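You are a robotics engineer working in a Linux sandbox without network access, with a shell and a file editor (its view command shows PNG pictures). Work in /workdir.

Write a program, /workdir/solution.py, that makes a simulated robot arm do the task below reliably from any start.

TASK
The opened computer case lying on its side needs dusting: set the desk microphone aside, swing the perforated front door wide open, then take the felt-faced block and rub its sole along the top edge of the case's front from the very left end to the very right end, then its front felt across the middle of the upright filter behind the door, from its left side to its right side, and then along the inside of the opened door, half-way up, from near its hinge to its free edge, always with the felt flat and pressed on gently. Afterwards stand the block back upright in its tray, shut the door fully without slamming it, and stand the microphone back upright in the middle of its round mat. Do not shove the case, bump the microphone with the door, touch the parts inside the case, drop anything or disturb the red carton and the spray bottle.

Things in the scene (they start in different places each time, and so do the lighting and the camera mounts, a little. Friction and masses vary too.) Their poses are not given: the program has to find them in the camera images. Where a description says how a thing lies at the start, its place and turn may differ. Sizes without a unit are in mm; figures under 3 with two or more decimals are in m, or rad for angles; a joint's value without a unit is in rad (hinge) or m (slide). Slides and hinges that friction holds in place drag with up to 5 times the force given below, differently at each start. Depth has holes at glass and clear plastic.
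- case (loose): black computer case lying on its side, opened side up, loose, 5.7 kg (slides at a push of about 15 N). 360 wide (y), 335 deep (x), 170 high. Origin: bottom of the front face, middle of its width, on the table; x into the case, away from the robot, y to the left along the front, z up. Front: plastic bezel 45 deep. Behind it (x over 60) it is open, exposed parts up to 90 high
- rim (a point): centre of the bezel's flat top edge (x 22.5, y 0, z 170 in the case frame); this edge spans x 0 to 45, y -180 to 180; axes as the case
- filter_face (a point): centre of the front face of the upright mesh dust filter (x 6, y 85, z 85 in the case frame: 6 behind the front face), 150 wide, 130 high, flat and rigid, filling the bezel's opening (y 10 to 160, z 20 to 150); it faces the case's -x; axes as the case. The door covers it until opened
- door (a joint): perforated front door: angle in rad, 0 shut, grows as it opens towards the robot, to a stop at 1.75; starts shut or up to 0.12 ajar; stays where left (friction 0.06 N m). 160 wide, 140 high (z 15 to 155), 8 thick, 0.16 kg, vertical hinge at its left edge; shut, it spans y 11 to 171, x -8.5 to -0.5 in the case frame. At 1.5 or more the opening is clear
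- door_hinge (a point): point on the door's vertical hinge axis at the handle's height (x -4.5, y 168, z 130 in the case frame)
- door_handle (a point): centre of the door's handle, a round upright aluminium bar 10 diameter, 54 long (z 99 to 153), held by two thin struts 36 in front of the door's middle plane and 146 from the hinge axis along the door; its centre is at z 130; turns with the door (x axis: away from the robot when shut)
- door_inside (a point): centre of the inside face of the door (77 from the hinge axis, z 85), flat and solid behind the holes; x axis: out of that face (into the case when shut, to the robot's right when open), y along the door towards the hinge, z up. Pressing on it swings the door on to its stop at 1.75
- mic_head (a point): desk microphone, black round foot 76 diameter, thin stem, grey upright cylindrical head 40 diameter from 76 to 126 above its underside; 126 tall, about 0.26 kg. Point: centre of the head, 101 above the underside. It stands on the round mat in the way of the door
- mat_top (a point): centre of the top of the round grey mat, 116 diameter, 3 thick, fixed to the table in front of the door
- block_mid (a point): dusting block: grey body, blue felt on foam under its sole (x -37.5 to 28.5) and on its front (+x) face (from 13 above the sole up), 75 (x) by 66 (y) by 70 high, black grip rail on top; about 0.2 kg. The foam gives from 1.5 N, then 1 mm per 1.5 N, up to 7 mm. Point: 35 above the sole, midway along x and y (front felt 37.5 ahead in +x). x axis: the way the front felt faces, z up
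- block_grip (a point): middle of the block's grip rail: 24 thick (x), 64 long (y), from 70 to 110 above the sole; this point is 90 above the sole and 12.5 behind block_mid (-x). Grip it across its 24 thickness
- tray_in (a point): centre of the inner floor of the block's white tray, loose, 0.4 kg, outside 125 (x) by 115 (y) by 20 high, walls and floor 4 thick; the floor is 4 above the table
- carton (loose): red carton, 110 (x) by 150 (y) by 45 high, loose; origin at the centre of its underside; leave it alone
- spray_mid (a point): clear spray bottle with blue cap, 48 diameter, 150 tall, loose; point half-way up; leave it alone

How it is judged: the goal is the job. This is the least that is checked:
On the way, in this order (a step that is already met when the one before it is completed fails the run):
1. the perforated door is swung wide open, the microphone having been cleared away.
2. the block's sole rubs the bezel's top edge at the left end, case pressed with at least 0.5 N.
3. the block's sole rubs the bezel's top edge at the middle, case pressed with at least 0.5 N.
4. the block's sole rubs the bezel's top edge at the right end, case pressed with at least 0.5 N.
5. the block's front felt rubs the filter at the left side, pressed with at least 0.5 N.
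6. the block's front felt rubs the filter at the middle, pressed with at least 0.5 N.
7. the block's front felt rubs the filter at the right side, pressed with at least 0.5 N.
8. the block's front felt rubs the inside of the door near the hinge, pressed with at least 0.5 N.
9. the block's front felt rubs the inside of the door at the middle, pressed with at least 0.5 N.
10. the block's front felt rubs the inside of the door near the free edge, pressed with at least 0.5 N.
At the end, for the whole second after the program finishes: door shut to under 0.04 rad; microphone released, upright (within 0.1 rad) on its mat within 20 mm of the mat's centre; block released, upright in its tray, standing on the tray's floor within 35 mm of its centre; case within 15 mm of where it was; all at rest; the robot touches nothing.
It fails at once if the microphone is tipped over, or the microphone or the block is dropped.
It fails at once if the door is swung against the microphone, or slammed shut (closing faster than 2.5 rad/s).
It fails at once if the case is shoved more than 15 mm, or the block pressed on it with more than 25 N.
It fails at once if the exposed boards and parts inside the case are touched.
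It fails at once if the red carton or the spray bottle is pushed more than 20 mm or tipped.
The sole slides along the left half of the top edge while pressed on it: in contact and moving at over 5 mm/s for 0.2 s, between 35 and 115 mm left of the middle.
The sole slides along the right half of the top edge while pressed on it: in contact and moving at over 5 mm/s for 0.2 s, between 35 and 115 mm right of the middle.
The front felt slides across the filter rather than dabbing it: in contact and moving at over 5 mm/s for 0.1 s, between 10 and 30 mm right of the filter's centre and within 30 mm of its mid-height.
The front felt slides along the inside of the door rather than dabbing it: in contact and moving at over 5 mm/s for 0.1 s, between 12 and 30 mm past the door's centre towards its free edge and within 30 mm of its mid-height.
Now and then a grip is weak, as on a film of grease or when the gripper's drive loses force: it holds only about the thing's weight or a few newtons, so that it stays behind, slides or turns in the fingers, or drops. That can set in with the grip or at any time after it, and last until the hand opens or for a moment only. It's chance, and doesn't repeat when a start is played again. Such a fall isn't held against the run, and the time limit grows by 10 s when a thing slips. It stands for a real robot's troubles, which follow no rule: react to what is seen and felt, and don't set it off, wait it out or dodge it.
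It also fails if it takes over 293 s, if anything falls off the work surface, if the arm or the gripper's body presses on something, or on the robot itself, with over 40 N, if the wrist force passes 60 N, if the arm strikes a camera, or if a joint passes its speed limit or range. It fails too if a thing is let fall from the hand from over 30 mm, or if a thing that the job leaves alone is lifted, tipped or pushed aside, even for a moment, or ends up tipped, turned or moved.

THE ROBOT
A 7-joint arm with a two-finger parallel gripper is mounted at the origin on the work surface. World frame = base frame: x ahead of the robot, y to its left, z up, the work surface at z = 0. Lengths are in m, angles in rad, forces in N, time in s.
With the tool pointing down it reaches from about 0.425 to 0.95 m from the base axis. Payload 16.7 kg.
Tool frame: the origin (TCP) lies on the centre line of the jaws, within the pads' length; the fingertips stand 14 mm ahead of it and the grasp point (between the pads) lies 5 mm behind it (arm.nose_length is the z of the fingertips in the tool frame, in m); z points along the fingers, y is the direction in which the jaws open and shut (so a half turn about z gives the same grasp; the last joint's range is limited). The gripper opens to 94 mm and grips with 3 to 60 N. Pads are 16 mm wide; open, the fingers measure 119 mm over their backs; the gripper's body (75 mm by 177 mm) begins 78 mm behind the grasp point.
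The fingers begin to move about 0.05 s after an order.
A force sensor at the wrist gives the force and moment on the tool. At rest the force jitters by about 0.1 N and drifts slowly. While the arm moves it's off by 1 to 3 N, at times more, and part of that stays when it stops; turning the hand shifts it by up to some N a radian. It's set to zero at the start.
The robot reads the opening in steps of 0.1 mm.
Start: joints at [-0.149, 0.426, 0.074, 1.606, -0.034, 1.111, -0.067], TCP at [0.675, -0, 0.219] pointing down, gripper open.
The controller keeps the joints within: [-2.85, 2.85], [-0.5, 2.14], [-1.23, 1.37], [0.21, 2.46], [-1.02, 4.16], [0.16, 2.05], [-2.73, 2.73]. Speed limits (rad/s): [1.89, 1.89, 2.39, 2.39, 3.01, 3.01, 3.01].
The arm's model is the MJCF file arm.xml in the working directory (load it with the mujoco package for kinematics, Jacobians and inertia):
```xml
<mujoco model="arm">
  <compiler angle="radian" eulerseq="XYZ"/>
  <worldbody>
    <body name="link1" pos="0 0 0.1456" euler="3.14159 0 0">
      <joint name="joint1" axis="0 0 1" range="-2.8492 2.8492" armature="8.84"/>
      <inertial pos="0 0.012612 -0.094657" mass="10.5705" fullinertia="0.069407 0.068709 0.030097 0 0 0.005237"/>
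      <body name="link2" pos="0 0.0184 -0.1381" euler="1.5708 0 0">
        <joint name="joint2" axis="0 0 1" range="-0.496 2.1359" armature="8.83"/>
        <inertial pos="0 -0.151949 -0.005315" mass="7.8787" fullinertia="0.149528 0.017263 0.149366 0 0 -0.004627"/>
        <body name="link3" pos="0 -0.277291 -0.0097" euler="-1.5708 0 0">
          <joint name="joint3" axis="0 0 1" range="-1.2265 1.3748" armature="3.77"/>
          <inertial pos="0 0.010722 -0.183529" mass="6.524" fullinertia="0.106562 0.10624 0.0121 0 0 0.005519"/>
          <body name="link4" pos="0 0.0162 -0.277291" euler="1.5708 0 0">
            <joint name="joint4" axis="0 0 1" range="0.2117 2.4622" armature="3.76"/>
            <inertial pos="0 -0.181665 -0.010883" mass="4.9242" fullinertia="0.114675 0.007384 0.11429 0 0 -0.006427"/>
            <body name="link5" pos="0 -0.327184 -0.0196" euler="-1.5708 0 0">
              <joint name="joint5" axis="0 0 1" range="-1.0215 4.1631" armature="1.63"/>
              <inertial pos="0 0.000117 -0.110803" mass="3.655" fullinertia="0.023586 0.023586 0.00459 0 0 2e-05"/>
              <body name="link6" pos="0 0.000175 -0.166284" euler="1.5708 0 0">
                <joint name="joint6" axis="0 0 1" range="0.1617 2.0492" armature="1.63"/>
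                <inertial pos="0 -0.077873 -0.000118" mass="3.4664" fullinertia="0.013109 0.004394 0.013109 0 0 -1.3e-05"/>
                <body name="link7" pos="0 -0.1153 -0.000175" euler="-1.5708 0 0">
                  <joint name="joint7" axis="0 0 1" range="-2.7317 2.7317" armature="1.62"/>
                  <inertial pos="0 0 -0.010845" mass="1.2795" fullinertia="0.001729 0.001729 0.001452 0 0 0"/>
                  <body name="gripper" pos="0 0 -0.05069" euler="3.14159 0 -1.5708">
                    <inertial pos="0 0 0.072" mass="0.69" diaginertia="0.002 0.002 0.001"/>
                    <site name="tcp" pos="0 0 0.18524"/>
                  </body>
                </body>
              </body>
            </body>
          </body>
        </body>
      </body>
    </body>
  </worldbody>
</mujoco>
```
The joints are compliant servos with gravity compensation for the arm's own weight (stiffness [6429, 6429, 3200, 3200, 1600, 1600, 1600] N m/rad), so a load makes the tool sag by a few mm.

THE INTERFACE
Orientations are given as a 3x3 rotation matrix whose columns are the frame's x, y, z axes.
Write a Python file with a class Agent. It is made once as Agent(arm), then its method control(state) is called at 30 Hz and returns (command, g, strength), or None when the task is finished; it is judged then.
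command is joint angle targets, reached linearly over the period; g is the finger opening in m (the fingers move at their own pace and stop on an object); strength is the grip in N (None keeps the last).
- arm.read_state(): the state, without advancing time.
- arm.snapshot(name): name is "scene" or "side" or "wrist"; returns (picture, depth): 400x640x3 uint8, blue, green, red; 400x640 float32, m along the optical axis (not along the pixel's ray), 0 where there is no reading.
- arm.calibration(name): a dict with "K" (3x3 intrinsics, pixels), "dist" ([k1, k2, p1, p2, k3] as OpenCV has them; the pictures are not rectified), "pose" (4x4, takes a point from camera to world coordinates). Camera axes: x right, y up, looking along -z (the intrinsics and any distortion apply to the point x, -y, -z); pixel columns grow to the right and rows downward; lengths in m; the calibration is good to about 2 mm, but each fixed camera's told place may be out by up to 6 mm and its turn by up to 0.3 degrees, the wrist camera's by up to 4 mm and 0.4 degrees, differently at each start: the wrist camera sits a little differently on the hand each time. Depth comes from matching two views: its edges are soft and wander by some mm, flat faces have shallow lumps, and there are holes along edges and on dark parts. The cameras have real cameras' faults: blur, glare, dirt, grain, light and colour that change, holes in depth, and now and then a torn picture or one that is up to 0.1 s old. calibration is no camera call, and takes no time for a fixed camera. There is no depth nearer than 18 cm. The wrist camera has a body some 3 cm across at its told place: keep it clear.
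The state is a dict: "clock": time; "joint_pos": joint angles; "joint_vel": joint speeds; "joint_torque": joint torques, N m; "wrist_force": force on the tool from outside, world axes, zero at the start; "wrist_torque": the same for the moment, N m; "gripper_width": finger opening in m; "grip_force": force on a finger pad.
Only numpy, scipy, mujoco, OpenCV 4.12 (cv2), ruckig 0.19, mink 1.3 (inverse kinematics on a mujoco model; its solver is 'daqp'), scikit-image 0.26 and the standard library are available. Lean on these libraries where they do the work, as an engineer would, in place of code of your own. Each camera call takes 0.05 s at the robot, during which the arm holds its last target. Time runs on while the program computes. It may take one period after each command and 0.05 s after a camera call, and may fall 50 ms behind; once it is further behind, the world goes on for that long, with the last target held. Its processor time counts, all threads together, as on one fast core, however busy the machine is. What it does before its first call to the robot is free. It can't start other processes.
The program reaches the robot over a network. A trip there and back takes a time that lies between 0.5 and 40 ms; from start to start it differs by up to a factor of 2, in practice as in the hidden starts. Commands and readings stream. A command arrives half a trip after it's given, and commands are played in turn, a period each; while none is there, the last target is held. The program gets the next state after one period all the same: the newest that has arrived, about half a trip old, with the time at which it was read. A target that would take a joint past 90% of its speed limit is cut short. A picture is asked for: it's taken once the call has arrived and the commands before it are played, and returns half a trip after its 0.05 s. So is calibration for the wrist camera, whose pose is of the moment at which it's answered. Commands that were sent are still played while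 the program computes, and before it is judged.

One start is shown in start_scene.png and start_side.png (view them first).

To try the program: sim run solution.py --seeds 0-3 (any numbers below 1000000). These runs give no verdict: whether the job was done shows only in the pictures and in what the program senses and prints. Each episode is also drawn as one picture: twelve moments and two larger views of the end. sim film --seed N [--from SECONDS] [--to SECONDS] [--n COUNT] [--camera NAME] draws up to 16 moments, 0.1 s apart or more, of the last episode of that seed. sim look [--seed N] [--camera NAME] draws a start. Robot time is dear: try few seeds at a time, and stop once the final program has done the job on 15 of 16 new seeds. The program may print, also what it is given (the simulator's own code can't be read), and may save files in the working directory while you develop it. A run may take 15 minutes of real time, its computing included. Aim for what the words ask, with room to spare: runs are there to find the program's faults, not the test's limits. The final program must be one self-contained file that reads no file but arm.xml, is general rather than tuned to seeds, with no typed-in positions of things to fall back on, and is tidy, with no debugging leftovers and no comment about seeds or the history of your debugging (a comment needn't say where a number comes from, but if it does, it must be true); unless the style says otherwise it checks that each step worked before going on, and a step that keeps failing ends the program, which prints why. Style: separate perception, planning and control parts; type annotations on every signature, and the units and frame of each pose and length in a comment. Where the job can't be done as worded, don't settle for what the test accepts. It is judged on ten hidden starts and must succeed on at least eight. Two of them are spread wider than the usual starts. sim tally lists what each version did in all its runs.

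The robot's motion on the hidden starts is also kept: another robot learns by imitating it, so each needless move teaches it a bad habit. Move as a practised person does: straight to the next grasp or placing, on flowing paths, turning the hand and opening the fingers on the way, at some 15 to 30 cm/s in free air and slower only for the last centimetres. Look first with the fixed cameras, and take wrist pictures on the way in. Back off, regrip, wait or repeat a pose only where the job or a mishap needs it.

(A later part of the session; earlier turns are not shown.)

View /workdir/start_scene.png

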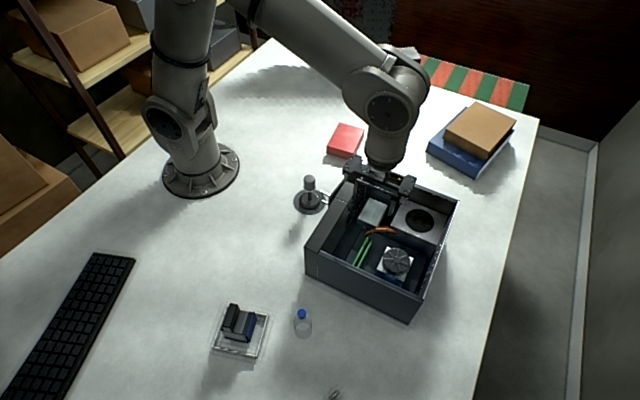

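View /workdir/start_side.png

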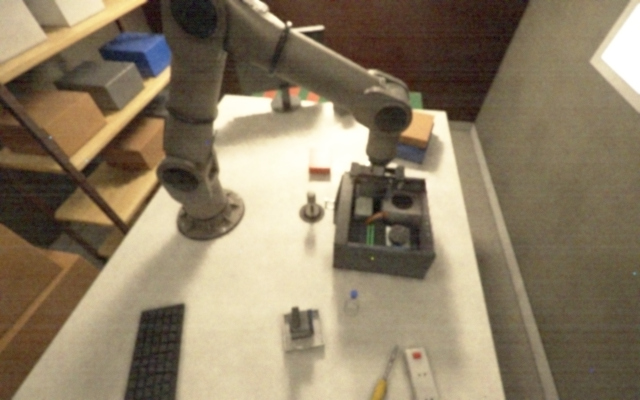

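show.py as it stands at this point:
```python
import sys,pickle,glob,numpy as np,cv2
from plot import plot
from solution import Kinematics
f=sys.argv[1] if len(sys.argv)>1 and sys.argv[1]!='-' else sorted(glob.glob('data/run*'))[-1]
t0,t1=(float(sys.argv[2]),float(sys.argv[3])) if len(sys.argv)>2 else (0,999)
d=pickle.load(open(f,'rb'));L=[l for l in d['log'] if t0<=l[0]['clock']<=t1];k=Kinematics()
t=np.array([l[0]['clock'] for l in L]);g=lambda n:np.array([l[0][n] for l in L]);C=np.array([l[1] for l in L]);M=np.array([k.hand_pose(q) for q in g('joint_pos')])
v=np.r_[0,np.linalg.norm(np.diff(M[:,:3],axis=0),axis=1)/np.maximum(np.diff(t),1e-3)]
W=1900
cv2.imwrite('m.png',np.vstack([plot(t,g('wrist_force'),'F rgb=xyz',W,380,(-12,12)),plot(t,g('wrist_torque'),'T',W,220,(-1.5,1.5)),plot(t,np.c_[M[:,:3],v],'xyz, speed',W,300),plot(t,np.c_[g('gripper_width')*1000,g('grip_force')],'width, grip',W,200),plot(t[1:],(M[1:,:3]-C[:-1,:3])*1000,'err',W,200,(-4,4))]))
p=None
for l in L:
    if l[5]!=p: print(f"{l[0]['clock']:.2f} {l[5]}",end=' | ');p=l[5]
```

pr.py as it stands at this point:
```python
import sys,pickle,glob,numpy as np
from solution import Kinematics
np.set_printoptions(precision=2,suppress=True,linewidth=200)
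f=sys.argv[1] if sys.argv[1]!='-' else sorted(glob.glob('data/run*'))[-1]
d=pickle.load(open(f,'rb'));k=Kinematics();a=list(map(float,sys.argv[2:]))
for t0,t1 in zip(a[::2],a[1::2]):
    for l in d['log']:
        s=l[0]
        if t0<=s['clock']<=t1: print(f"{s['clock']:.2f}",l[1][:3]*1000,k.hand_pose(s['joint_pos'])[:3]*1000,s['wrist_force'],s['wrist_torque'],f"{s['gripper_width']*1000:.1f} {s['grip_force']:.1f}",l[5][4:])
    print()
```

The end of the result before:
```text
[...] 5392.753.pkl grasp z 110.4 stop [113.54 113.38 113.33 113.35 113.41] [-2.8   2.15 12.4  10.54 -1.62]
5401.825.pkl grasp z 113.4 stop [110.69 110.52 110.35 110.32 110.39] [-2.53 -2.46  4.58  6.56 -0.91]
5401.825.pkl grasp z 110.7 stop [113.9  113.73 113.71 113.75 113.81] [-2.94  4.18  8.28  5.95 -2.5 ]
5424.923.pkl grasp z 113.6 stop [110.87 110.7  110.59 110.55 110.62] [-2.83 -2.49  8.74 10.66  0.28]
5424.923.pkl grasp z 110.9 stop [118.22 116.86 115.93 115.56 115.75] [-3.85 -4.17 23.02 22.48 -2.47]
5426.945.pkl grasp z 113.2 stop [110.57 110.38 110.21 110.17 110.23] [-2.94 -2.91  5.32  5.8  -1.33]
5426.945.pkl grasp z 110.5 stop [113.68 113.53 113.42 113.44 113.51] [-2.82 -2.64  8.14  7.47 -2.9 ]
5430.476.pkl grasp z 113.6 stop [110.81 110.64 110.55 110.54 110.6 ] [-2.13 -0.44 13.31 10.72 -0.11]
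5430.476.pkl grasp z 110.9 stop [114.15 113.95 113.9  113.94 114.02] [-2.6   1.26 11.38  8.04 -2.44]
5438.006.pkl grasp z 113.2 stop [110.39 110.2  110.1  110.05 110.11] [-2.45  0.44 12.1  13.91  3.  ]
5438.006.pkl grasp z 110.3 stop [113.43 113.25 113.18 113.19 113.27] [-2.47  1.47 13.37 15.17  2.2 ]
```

```bash
cd /workdir; python show.py data/run_1799215401.825.pkl 12 48 >/dev/null; python pr.py data/run_1799215401.825.pkl 36.8 39.2 | cut -c1-150; python pr.py data/run_1799215424.923.pkl 40.0 41.9 | cut -c1-120; ls -t pics | head -9
```

View /workdir/m.png

```text
36.83 [559.89 165.04 135.  ] [561.99 163.42 134.15] [ 1.02 -2.43 -1.87] [-0.69 -0.08  0.02] 23.7 50.0 attempt/dust/rub/step
36.86 [557.96 165.58 135.  ] [560.03 163.97 134.15] [ 0.89 -2.97 -1.98] [-0.7  -0.07  0.02] 23.7 50.0 attempt/dust/rub/step
36.89 [556.03 166.12 135.  ] [558.09 164.52 134.16] [ 1.32 -2.48 -2.37] [-0.71 -0.07  0.04] 23.7 50.0 attempt/dust/rub/step
36.92 [554.11 166.66 135.  ] [556.16 165.06 134.17] [ 1.1  -2.63 -2.2 ] [-0.7  -0.08  0.04] 23.7 50.0 attempt/dust/rub/step
36.96 [552.18 167.2  135.  ] [554.22 165.6  134.18] [ 1.31 -2.82 -1.92] [-0.72 -0.08  0.04] 23.7 50.0 attempt/dust/rub/step
36.99 [550.25 167.73 135.  ] [552.29 166.13 134.19] [ 1.47 -3.28 -2.25] [-0.73 -0.08  0.03] 23.7 50.0 attempt/dust/rub/step
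37.02 [548.33 168.27 135.  ] [550.36 166.66 134.19] [ 1.3  -2.76 -1.84] [-0.73 -0.09  0.03] 23.7 50.0 attempt/dust/rub/step
37.06 [546.4 168.8 135. ] [548.43 167.19 134.2 ] [ 1.37 -2.46 -3.03] [-0.74 -0.07  0.04] 23.7 50.0 attempt/dust/rub/step
37.09 [544.47 169.33 135.  ] [546.5  167.72 134.2 ] [ 1.83 -3.17 -2.76] [-0.75 -0.08  0.03] 23.7 50.0 attempt/dust/rub/step
37.12 [542.54 169.86 135.  ] [544.58 168.25 134.21] [ 1.1  -3.88 -2.78] [-0.77 -0.08  0.04] 23.7 50.0 attempt/dust/rub/step
37.16 [540.61 170.39 135.  ] [542.64 168.78 134.21] [ 0.98 -3.02 -2.49] [-0.77 -0.07  0.04] 23.7 50.0 attempt/dust/rub/step
37.19 [538.68 170.92 135.  ] [540.72 169.3  134.21] [ 1.6  -2.67 -2.36] [-0.75 -0.08  0.03] 23.7 50.0 attempt/dust/rub/step
37.23 [536.76 171.44 135.  ] [538.79 169.83 134.22] [ 0.8  -2.86 -2.77] [-0.77 -0.07  0.03] 23.7 50.0 attempt/dust/rub/step
37.26 [534.83 171.97 135.  ] [536.86 170.35 134.22] [ 0.39 -2.85 -1.75] [-0.77 -0.07  0.04] 23.7 50.0 attempt/dust/rub/step
37.29 [532.9 172.5 135. ] [534.93 170.88 134.22] [ 0.16 -2.82 -2.15] [-0.76 -0.07  0.04] 23.7 50.0 attempt/dust/rub/step
37.33 [530.97 173.03 135.  ] [533.   171.4  134.22] [ 1.04 -2.58 -1.83] [-0.76 -0.07  0.04] 23.7 50.0 attempt/dust/rub/step
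37.36 [529.04 173.55 135.  ] [531.07 171.93 134.22] [ 0.94 -3.16 -2.35] [-0.79 -0.07  0.04] 23.7 50.0 attempt/dust/rub/step
37.39 [527.11 174.08 135.  ] [529.14 172.45 134.23] [ 1.38 -2.2  -1.56] [-0.78 -0.08  0.04] 23.7 50.0 attempt/dust/rub/step
37.42 [525.18 174.6  135.  ] [527.21 172.98 134.23] [ 1.32 -2.47 -1.78] [-0.78 -0.08  0.04] 23.7 50.0 attempt/dust/rub/step
37.46 [523.25 175.12 135.  ] [525.28 173.49 134.23] [ 0.58 -2.58 -1.48] [-0.79 -0.07  0.03] 23.7 50.0 attempt/dust/rub/step
37.49 [521.32 175.64 135.  ] [523.35 174.02 134.23] [ 1.38 -3.46 -1.31] [-0.8  -0.07  0.04] 23.7 50.0 attempt/dust/rub/step
37.52 [519.39 176.17 135.  ] [521.42 174.54 134.24] [ 1.04 -3.16 -1.66] [-0.8  -0.08  0.03] 23.7 50.0 attempt/dust/rub/step
37.56 [517.45 176.69 135.  ] [519.48 175.06 134.24] [ 1.07 -2.74 -1.82] [-0.79 -0.07  0.04] 23.7 50.0 attempt/dust/rub/step
37.59 [515.52 177.21 135.  ] [517.55 175.58 134.24] [ 0.76 -2.62 -2.09] [-0.8  -0.08  0.04] 23.7 50.0 attempt/dust/rub/step
37.62 [513.59 177.73 135.  ] [515.62 176.1  134.24] [ 1.28 -2.91 -1.99] [-0.79 -0.08  0.03] 23.7 50.0 attempt/dust/rub/step
37.66 [511.66 178.25 135.  ] [513.69 176.62 134.24] [ 1.13 -2.5  -2.04] [-0.79 -0.07  0.04] 23.7 50.0 attempt/dust/rub/step
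37.69 [509.73 178.77 135.  ] [511.76 177.14 134.25] [ 1.49 -3.   -2.27] [-0.8  -0.06  0.04] 23.7 50.0 attempt/dust/rub/step
37.73 [507.8  179.29 135.  ] [509.83 177.66 134.25] [ 1.93 -2.81 -1.57] [-0.81 -0.08  0.03] 23.7 50.0 attempt/dust/rub/step
37.76 [505.87 179.81 135.  ] [507.9  178.18 134.25] [ 1.82 -2.99 -2.  ] [-0.81 -0.08  0.04] 23.7 50.0 attempt/dust/rub/step
37.79 [503.94 180.33 135.  ] [505.96 178.7  134.25] [ 1.28 -3.27 -1.93] [-0.8  -0.07  0.04] 23.7 50.0 attempt/dust/rub/step
37.83 [502.01 180.85 135.  ] [504.03 179.22 134.25] [ 1.   -2.86 -1.9 ] [-0.81 -0.07  0.04] 23.7 50.0 attempt/dust/rub/step
37.86 [500.07 181.36 135.  ] [502.1  179.73 134.26] [ 0.13 -3.43 -1.44] [-0.82 -0.07  0.04] 23.7 50.0 attempt/dust/rub/step
37.89 [498.14 181.88 135.  ] [500.17 180.25 134.26] [ 0.9  -3.37 -2.04] [-0.81 -0.07  0.03] 23.7 50.0 attempt/dust/rub/step
37.92 [496.24 182.39 135.  ] [498.23 180.77 134.26] [ 0.25 -3.25 -1.98] [-0.81 -0.07  0.04] 23.7 50.0 attempt/dust/rub/step
37.96 [494.44 182.88 135.  ] [496.31 181.28 134.26] [ 0.97 -2.69 -1.99] [-0.8  -0.06  0.04] 23.7 50.0 attempt/dust/rub/step
37.99 [492.84 183.31 135.  ] [494.42 181.79 134.26] [ 0.4  -3.12 -2.18] [-0.8  -0.03  0.04] 23.7 50.0 attempt/dust/rub/step
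38.02 [491.53 183.66 135.  ] [492.63 182.27 134.26] [ 0.04 -2.37 -2.36] [-0.79 -0.01  0.03] 23.7 50.0 attempt/dust/rub/step
38.06 [490.56 183.92 135.  ] [491.08 182.7  134.26] [-0.32 -2.89 -1.45] [-0.78  0.03  0.03] 23.7 50.0 attempt/dust/rub/step
38.09 [489.94 184.08 135.  ] [489.83 183.05 134.26] [-0.38 -2.99 -1.27] [-0.78  0.04  0.02] 23.7 50.0 attempt/dust/rub/step
38.12 [489.61 184.17 135.  ] [488.97 183.29 134.26] [-0.65 -3.02 -1.63] [-0.78  0.05  0.03] 23.7 50.0 attempt/dust/rub/step
38.16 [489.47 184.2  135.  ] [488.48 183.44 134.27] [-0.77 -3.49 -1.47] [-0.84  0.13  0.01] 23.7 50.0 attempt/dust/rub/step
38.19 [489.45 184.21 135.  ] [488.32 183.51 134.28] [ 0.01 -3.37 -1.62] [-0.69  0.   -0.  ] 23.8 21.2 attempt/dust/rub/step
38.23 [489.45 184.23 135.  ] [488.33 183.52 134.3 ] [ 0.13 -3.19 -0.97] [-0.67  0.09  0.  ] 23.8 16.9 attempt/dust/rub/step
38.26 [489.45 184.2  135.  ] [488.42 183.5  134.31] [ 0.07 -3.09 -1.24] [-0.65  0.17  0.01] 23.8 16.0 attempt/put_block_back/stand_block/land/step
38.36 [489.41 184.07 135.02] [488.6  183.46 134.3 ] [ 0.31 -3.08 -1.16] [-0.63  0.16  0.01] 23.8 15.7 attempt/put_block_back/stand_block/land/step
38.39 [489.31 183.71 135.07] [488.61 183.41 134.3 ] [ 0.26 -2.84 -1.34] [-0.6   0.15  0.01] 23.8 15.7 attempt/put_block_back/stand_block/land/step
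38.42 [489.12 183.   135.19] [488.58 183.26 134.32] [ 0.92 -2.01 -1.5 ] [-0.51  0.09  0.01] 23.8 15.7 attempt/put_block_back/stand_block/land/step
38.46 [489.12 182.97 135.19] [488.49 182.9  134.38] [ 1.05 -0.29 -1.8 ] [-0.33  0.01  0.  ] 23.8 15.7 attempt/put_block_back/recover_block/stand_block
38.49 [489.08 182.84 135.21] [488.36 182.3  134.5 ] [-0.29 -2.4  -1.16] [-0.13 -0.02  0.  ] 23.8 15.7 attempt/put_block_back/recover_block/stand_block
38.52 [488.99 182.48 135.26] [488.42 182.23 134.55] [ 1.05 -0.09 -1.46] [ 0.05 -0.1  -0.01] 23.8 15.7 attempt/put_block_back/recover_block/stand_block
38.56 [488.8  181.76 135.35] [488.43 182.2  134.59] [ 1.4   0.93 -2.01] [ 0.12 -0.12  0.  ] 23.7 50.0 attempt/put_block_back/recover_block/stand_block
38.59 [488.51 180.52 135.49] [488.36 181.94 134.67] [ 1.8   1.4  -1.89] [ 0.17 -0.13 -0.01] 23.7 50.0 attempt/put_block_back/recover_block/stand_block
38.62 [488.12 178.64 135.66] [488.17 181.26 134.79] [ 1.53  2.14 -2.03] [ 0.22 -0.12 -0.01] 23.7 50.0 attempt/put_block_back/recover_block/stand_block
38.66 [487.66 176.01 135.81] [487.85 179.97 134.95] [ 1.26  3.02 -2.61] [ 0.26 -0.12 -0.01] 23.7 50.0 attempt/put_block_back/recover_block/stand_block
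38.69 [487.22 172.59 135.88] [487.41 177.97 135.13] [ 0.51  2.89 -2.02] [ 0.29 -0.1  -0.01] 23.7 50.0 attempt/put_block_back/recover_block/stand_block
38.73 [486.91 168.39 135.76] [486.91 175.13 135.29] [ 0.83  3.71 -2.32] [ 0.32 -0.07 -0.  ] 23.7 50.0 attempt/put_block_back/recover_block/stand_block
38.76 [486.87 163.49 135.36] [486.46 171.45 135.34] [-0.14  4.05 -1.5 ] [ 0.32 -0.04 -0.01] 23.7 50.0 attempt/put_block_back/recover_block/stand_block
38.79 [487.21 158.02 134.57] [486.18 166.92 135.18] [-0.79  3.52 -1.78] [ 0.29  0.02 -0.01] 23.7 50.0 attempt/put_block_back/recover_block/stand_block
38.83 [488.03 152.15 133.33] [486.23 161.66 134.7 ] [-2.08  2.81 -0.42] [0.27 0.05 0.  ] 23.7 50.0 attempt/put_block_back/recover_block/stand_block/la
38.86 [489.34 146.09 131.59] [486.72 155.81 133.8 ] [-2.11  1.16 -0.66] [ 0.2   0.08 -0.  ] 23.7 50.0 attempt/put_block_back/recover_block/stand_block
38.89 [491.09 140.06 129.37] [487.75 149.59 132.42] [-2.14  1.25 -0.95] [0.15 0.08 0.01] 23.7 50.0 attempt/put_block_back/recover_block/stand_block/la
38.92 [493.17 134.27 126.72] [489.31 143.21 130.51] [-1.74 -1.07 -0.12] [ 0.06  0.06 -0.  ] 23.7 50.0 attempt/put_block_back/recover_block/stand_block
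38.96 [495.39 128.89 123.74] [491.32 136.91 128.1 ] [-0.64 -1.42  0.2 ] [-0.01  0.01  0.01] 23.7 50.0 attempt/put_block_back/recover_block/stand_block
38.99 [497.58 124.11 120.56] [493.63 130.92 125.24] [ 0.53 -1.48 -0.95] [-0.09 -0.05  0.  ] 23.7 50.0 attempt/put_block_back/recover_block/stand_block
39.02 [499.58 120.03 117.31] [496.04 125.43 122.06] [ 1.19 -2.   -0.97] [-0.14 -0.11  0.01] 23.7 50.0 attempt/put_block_back/recover_block/stand_block
39.06 [501.28 116.72 114.11] [498.34 120.63 118.7 ] [ 1.55 -3.74 -0.97] [-0.17 -0.17  0.  ] 23.7 50.0 attempt/put_block_back/recover_block/stand_block
39.09 [502.62 114.18 111.07] [500.37 116.63 115.29] [ 3.27 -3.44 -2.01] [-0.21 -0.21  0.01] 23.7 50.0 attempt/put_block_back/recover_block/stand_block
39.12 [503.59 112.35 108.25] [502.   113.49 111.97] [ 2.45 -3.74 -2.97] [-0.21 -0.21  0.01] 23.7 50.0 attempt/put_block_back/recover_block/stand_block
39.16 [504.25 111.12 105.67] [503.2  111.2  108.85] [ 2.37 -3.15 -3.  ] [-0.2  -0.2   0.01] 23.7 50.0 attempt/put_block_back/recover_block/stand_block
39.19 [504.65 110.36 103.35] [503.98 109.68 105.99] [ 1.72 -3.12 -2.75] [-0.18 -0.17 -0.  ] 23.7 50.0 attempt/put_block_back/recover_block/stand_block

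40.02 [389.61   5.76 111.13] [389.24   5.69 110.87] [-0.83  0.44 -0.32] [ 0.1  -0.06 -0.01] 46.0 0.0 attempt/put_microph
40.05 [389.61   5.76 111.13] [389.24   5.7  110.87] [-0.73  0.39 -0.41] [ 0.09 -0.05  0.  ] 43.4 0.0 attempt/put_microph
40.08 [389.61   5.76 111.13] [389.24   5.7  110.87] [-1.02  2.07  0.96] [ 0.55 -0.03  0.01] 40.8 1.0 attempt/put_microph
40.12 [389.61   5.76 111.13] [389.24   5.71 110.86] [-1.02  0.6  -1.29] [ 0.17 -0.06 -0.01] 39.8 12.0 attempt/put_microp
40.15 [389.61   5.76 111.13] [389.22   5.71 110.85] [-0.69  0.82 -0.43] [ 0.18 -0.09 -0.01] 39.8 12.0 attempt/put_microp
40.18 [389.61   5.76 111.17] [389.23   5.72 110.85] [-0.63  0.49 -0.93] [ 0.13 -0.08 -0.01] 39.8 12.0 attempt/put_microp
40.22 [389.61   5.76 111.36] [389.23   5.72 110.86] [-0.56  0.7  -0.99] [ 0.14 -0.09 -0.  ] 39.8 12.0 attempt/put_microp
40.25 [389.61   5.76 111.85] [389.2    5.71 110.88] [-0.49  0.3  -3.03] [ 0.07 -0.09 -0.  ] 39.8 12.0 attempt/put_microp
40.28 [389.61   5.76 112.83] [389.11   5.69 111.02] [-0.52  0.49 -3.34] [ 0.19 -0.07 -0.  ] 39.8 12.0 attempt/put_microp
40.32 [389.61   5.78 114.48] [389.01   5.67 111.47] [-0.57  0.28 -3.57] [ 0.1  -0.1  -0.01] 39.8 12.0 attempt/put_microp
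40.35 [389.62   5.85 116.93] [388.88   5.65 112.43] [-0.41  0.1  -4.03] [ 0.08 -0.12 -0.01] 39.8 12.0 attempt/put_microp
40.38 [389.65   6.04 120.22] [388.73   5.65 114.07] [-0.17  0.49 -5.26] [ 0.12 -0.11  0.  ] 39.8 12.0 attempt/put_microp
40.42 [389.72   6.46 124.33] [388.58   5.69 116.56] [-0.22 -0.15 -5.12] [ 0.08 -0.1   0.  ] 39.8 12.0 attempt/put_microp
40.45 [389.85   7.24 129.09] [388.47   5.85 119.96] [-0.4  -0.12 -4.69] [ 0.06 -0.11 -0.01] 39.8 12.0 attempt/put_microp
40.48 [390.05   8.54 134.24] [388.43   6.23 124.23] [-0.71 -0.67 -4.01] [ 0.04 -0.07  0.  ] 39.8 12.0 attempt/put_microp
40.52 [390.36  10.48 139.48] [388.51   6.99 129.22] [-1.14 -1.49 -5.06] [ 0.03 -0.04  0.  ] 39.8 12.0 attempt/put_microp
40.55 [390.79  13.16 144.47] [388.75   8.29 134.65] [-0.3  -0.69 -3.98] [-0.01 -0.03  0.01] 39.8 12.0 attempt/put_microp
40.58 [391.35  16.64 148.93] [389.17  10.27 140.18] [-1.45 -2.02 -3.32] [-0.01  0.02  0.01] 39.8 12.0 attempt/put_microp
40.62 [392.03  20.89 152.65] [389.78  13.04 145.45] [-1.81 -2.36 -2.11] [-0.04  0.03  0.01] 39.8 12.0 attempt/put_microp
40.65 [392.82  25.85 155.57] [390.58  16.67 150.14] [-1.91 -2.14 -1.22] [-0.03  0.03 -0.01] 39.8 12.0 attempt/put_microp
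40.68 [393.7   31.39 157.72] [391.53  21.13 154.  ] [-1.24 -2.59 -1.16] [-0.    0.04 -0.  ] 39.8 12.0 attempt/put_microp
40.72 [394.65  37.36 159.19] [392.57  26.35 156.97] [-1.8  -1.99 -1.89] [0.01 0.03 0.  ] 39.8 12.0 attempt/put_microphon
40.75 [395.66  43.64 160.1 ] [393.65  32.17 159.06] [-1.41 -1.13 -0.84] [0.02 0.01 0.02] 39.8 12.0 attempt/put_microphon
40.78 [396.68  50.08 160.62] [394.75  38.45 160.38] [-1.06 -0.19 -1.14] [ 0.05 -0.   -0.  ] 39.8 12.0 attempt/put_microp
40.82 [397.73  56.62 160.86] [395.83  45.01 161.1 ] [-0.89 -0.23 -1.88] [ 0.07 -0.02 -0.  ] 39.8 12.0 attempt/put_microp
40.85 [398.78  63.19 160.96] [396.87  51.71 161.37] [-1.25 -0.2  -2.77] [ 0.09 -0.01 -0.01] 39.8 12.0 attempt/put_microp
40.88 [399.83  69.77 160.99] [397.88  58.45 161.37] [-1.45  0.42 -2.55] [ 0.1  -0.03 -0.  ] 39.8 12.0 attempt/put_microp
40.92 [400.88  76.35 161.  ] [398.86  65.18 161.24] [-0.38  0.77 -3.63] [ 0.1  -0.03 -0.01] 39.8 12.0 attempt/put_microp
40.95 [401.93  82.93 161.  ] [399.83  71.86 161.07] [-0.52  0.34 -3.26] [ 0.1  -0.04 -0.01] 39.8 12.0 attempt/put_microp
40.98 [402.98  89.52 161.  ] [400.81  78.51 160.92] [-1.19  0.4  -3.55] [ 0.1  -0.04 -0.01] 39.8 12.0 attempt/put_microp
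41.02 [404.03  96.1  161.  ] [401.79  85.14 160.8 ] [-1.03  0.19 -2.96] [ 0.1  -0.04 -0.01] 39.8 12.0 attempt/put_microp
41.05 [405.08 102.68 160.99] [402.79  91.74 160.72] [-0.79 -0.39 -3.38] [ 0.09 -0.03 -0.01] 39.8 12.0 attempt/put_microp
41.08 [406.13 109.26 160.93] [403.81  98.34 160.65] [-0.96  0.24 -2.83] [ 0.1  -0.04 -0.  ] 39.8 12.0 attempt/put_microp
41.12 [407.17 115.78 160.75] [404.84 104.93 160.6 ] [ 0.19  0.58 -3.12] [ 0.1  -0.04 -0.  ] 39.8 12.0 attempt/put_microp
41.15 [408.19 122.17 160.3 ] [405.89 111.51 160.52] [-1.5   0.38 -1.91] [ 0.09 -0.04 -0.01] 39.8 12.0 attempt/put_microp
41.18 [409.17 128.29 159.43] [406.95 118.06 160.32] [-1.02  0.7  -1.58] [ 0.1  -0.03 -0.  ] 39.8 12.0 attempt/put_microp
41.22 [410.07 133.97 158.01] [408.03 124.49 159.88] [-1.03  1.55 -1.35] [ 0.1  -0.01 -0.01] 39.8 12.0 attempt/put_microp
41.25 [410.88 139.04 155.95] [409.09 130.68 159.02] [-1.31  0.78 -1.1 ] [ 0.11 -0.03 -0.01] 39.8 12.0 attempt/put_microp
41.28 [411.57 143.37 153.21] [410.11 136.44 157.59] [-1.02  1.23 -0.43] [ 0.12 -0.04 -0.01] 39.8 12.0 attempt/put_microp
41.32 [412.13 146.87 149.87] [411.03 141.58 155.48] [-0.98  1.99 -0.67] [ 0.12 -0.05 -0.03] 39.8 12.0 attempt/put_microp
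41.35 [412.55 149.51 146.06] [411.81 145.93 152.65] [-0.39  2.33 -2.09] [ 0.15 -0.06 -0.02] 39.8 12.0 attempt/put_microp
41.38 [412.85 151.36 141.97] [412.41 149.38 149.16] [ 0.13  2.66 -1.74] [ 0.15 -0.08 -0.02] 39.8 12.0 attempt/put_microp
41.42 [413.04 152.54 137.83] [412.81 151.89 145.14] [-0.29  3.32 -1.95] [ 0.16 -0.09 -0.02] 39.8 12.0 attempt/put_microp
41.45 [413.14 153.19 133.84] [413.01 153.5  140.81] [ 0.12  3.08 -2.68] [ 0.15 -0.1  -0.  ] 39.8 12.0 attempt/put_microp
41.48 [413.19 153.48 130.19] [413.05 154.35 136.42] [ 0.28  1.45 -3.3 ] [ 0.16 -0.1  -0.02] 39.8 12.0 attempt/put_microp
41.52 [413.2  153.59 126.97] [412.96 154.61 132.2 ] [ 0.27  1.31 -3.62] [ 0.14 -0.11 -0.  ] 39.8 12.0 attempt/put_microp
41.55 [413.21 153.61 124.23] [412.79 154.5  128.36] [ 0.5   1.57 -3.9 ] [ 0.14 -0.1   0.  ] 39.8 12.0 attempt/put_microp
41.58 [413.21 153.61 121.95] [412.61 154.21 125.02] [ 0.04 -0.2  -3.85] [ 0.12 -0.09  0.  ] 39.8 12.0 attempt/put_microp
41.62 [413.21 153.61 120.1 ] [412.45 153.89 122.24] [-0.18  0.61 -4.78] [ 0.12 -0.08 -0.01] 39.8 12.0 attempt/put_microp
41.65 [413.21 153.61 118.62] [412.34 153.63 119.99] [ 0.35  0.78 -4.05] [ 0.12 -0.08 -0.  ] 39.8 12.0 attempt/put_microp
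41.68 [413.21 153.61 117.46] [412.27 153.45 118.22] [ 0.06  0.55 -3.85] [ 0.13 -0.07  0.01] 39.8 12.0 attempt/put_microp
41.72 [413.21 153.61 116.58] [412.26 153.33 116.86] [-0.8   0.44 -4.17] [ 0.12 -0.07 -0.  ] 39.8 12.0 attempt/put_microp
41.75 [413.21 153.61 116.58] [412.33 153.29 115.93] [-2.98 -2.03 23.02] [-0.54  0.3   0.  ] 39.8 12.0 attempt/put_microp
41.78 [413.21 153.61 116.58] [412.66 153.36 115.56] [-3.9  -2.54 22.48] [-0.67  0.77  0.02] 39.8 12.0 attempt/put_microp
41.82 [413.21 153.61 116.58] [412.77 153.38 115.75] [-0.17  0.66 -2.47] [ 0.13 -0.02  0.  ] 39.8 12.0 attempt/put_microp
41.85 [413.21 153.61 116.58] [412.75 153.37 115.89] [-0.25  0.14 -0.26] [ 0.05 -0.06  0.01] 40.4 0.1 attempt/put_microph
41.88 [413.21 153.61 116.58] [412.76 153.37 115.99] [-0.6   0.44 -0.12] [ 0.09 -0.05 -0.  ] 42.0 0.0 attempt/put_microph

film_40_11.png
film_40_10.png
film_40_9.png
film_40_8.png
film_40_7.png
film_40_6.png
film_40_5.png
film_40_4.png
part_0_1.png
```

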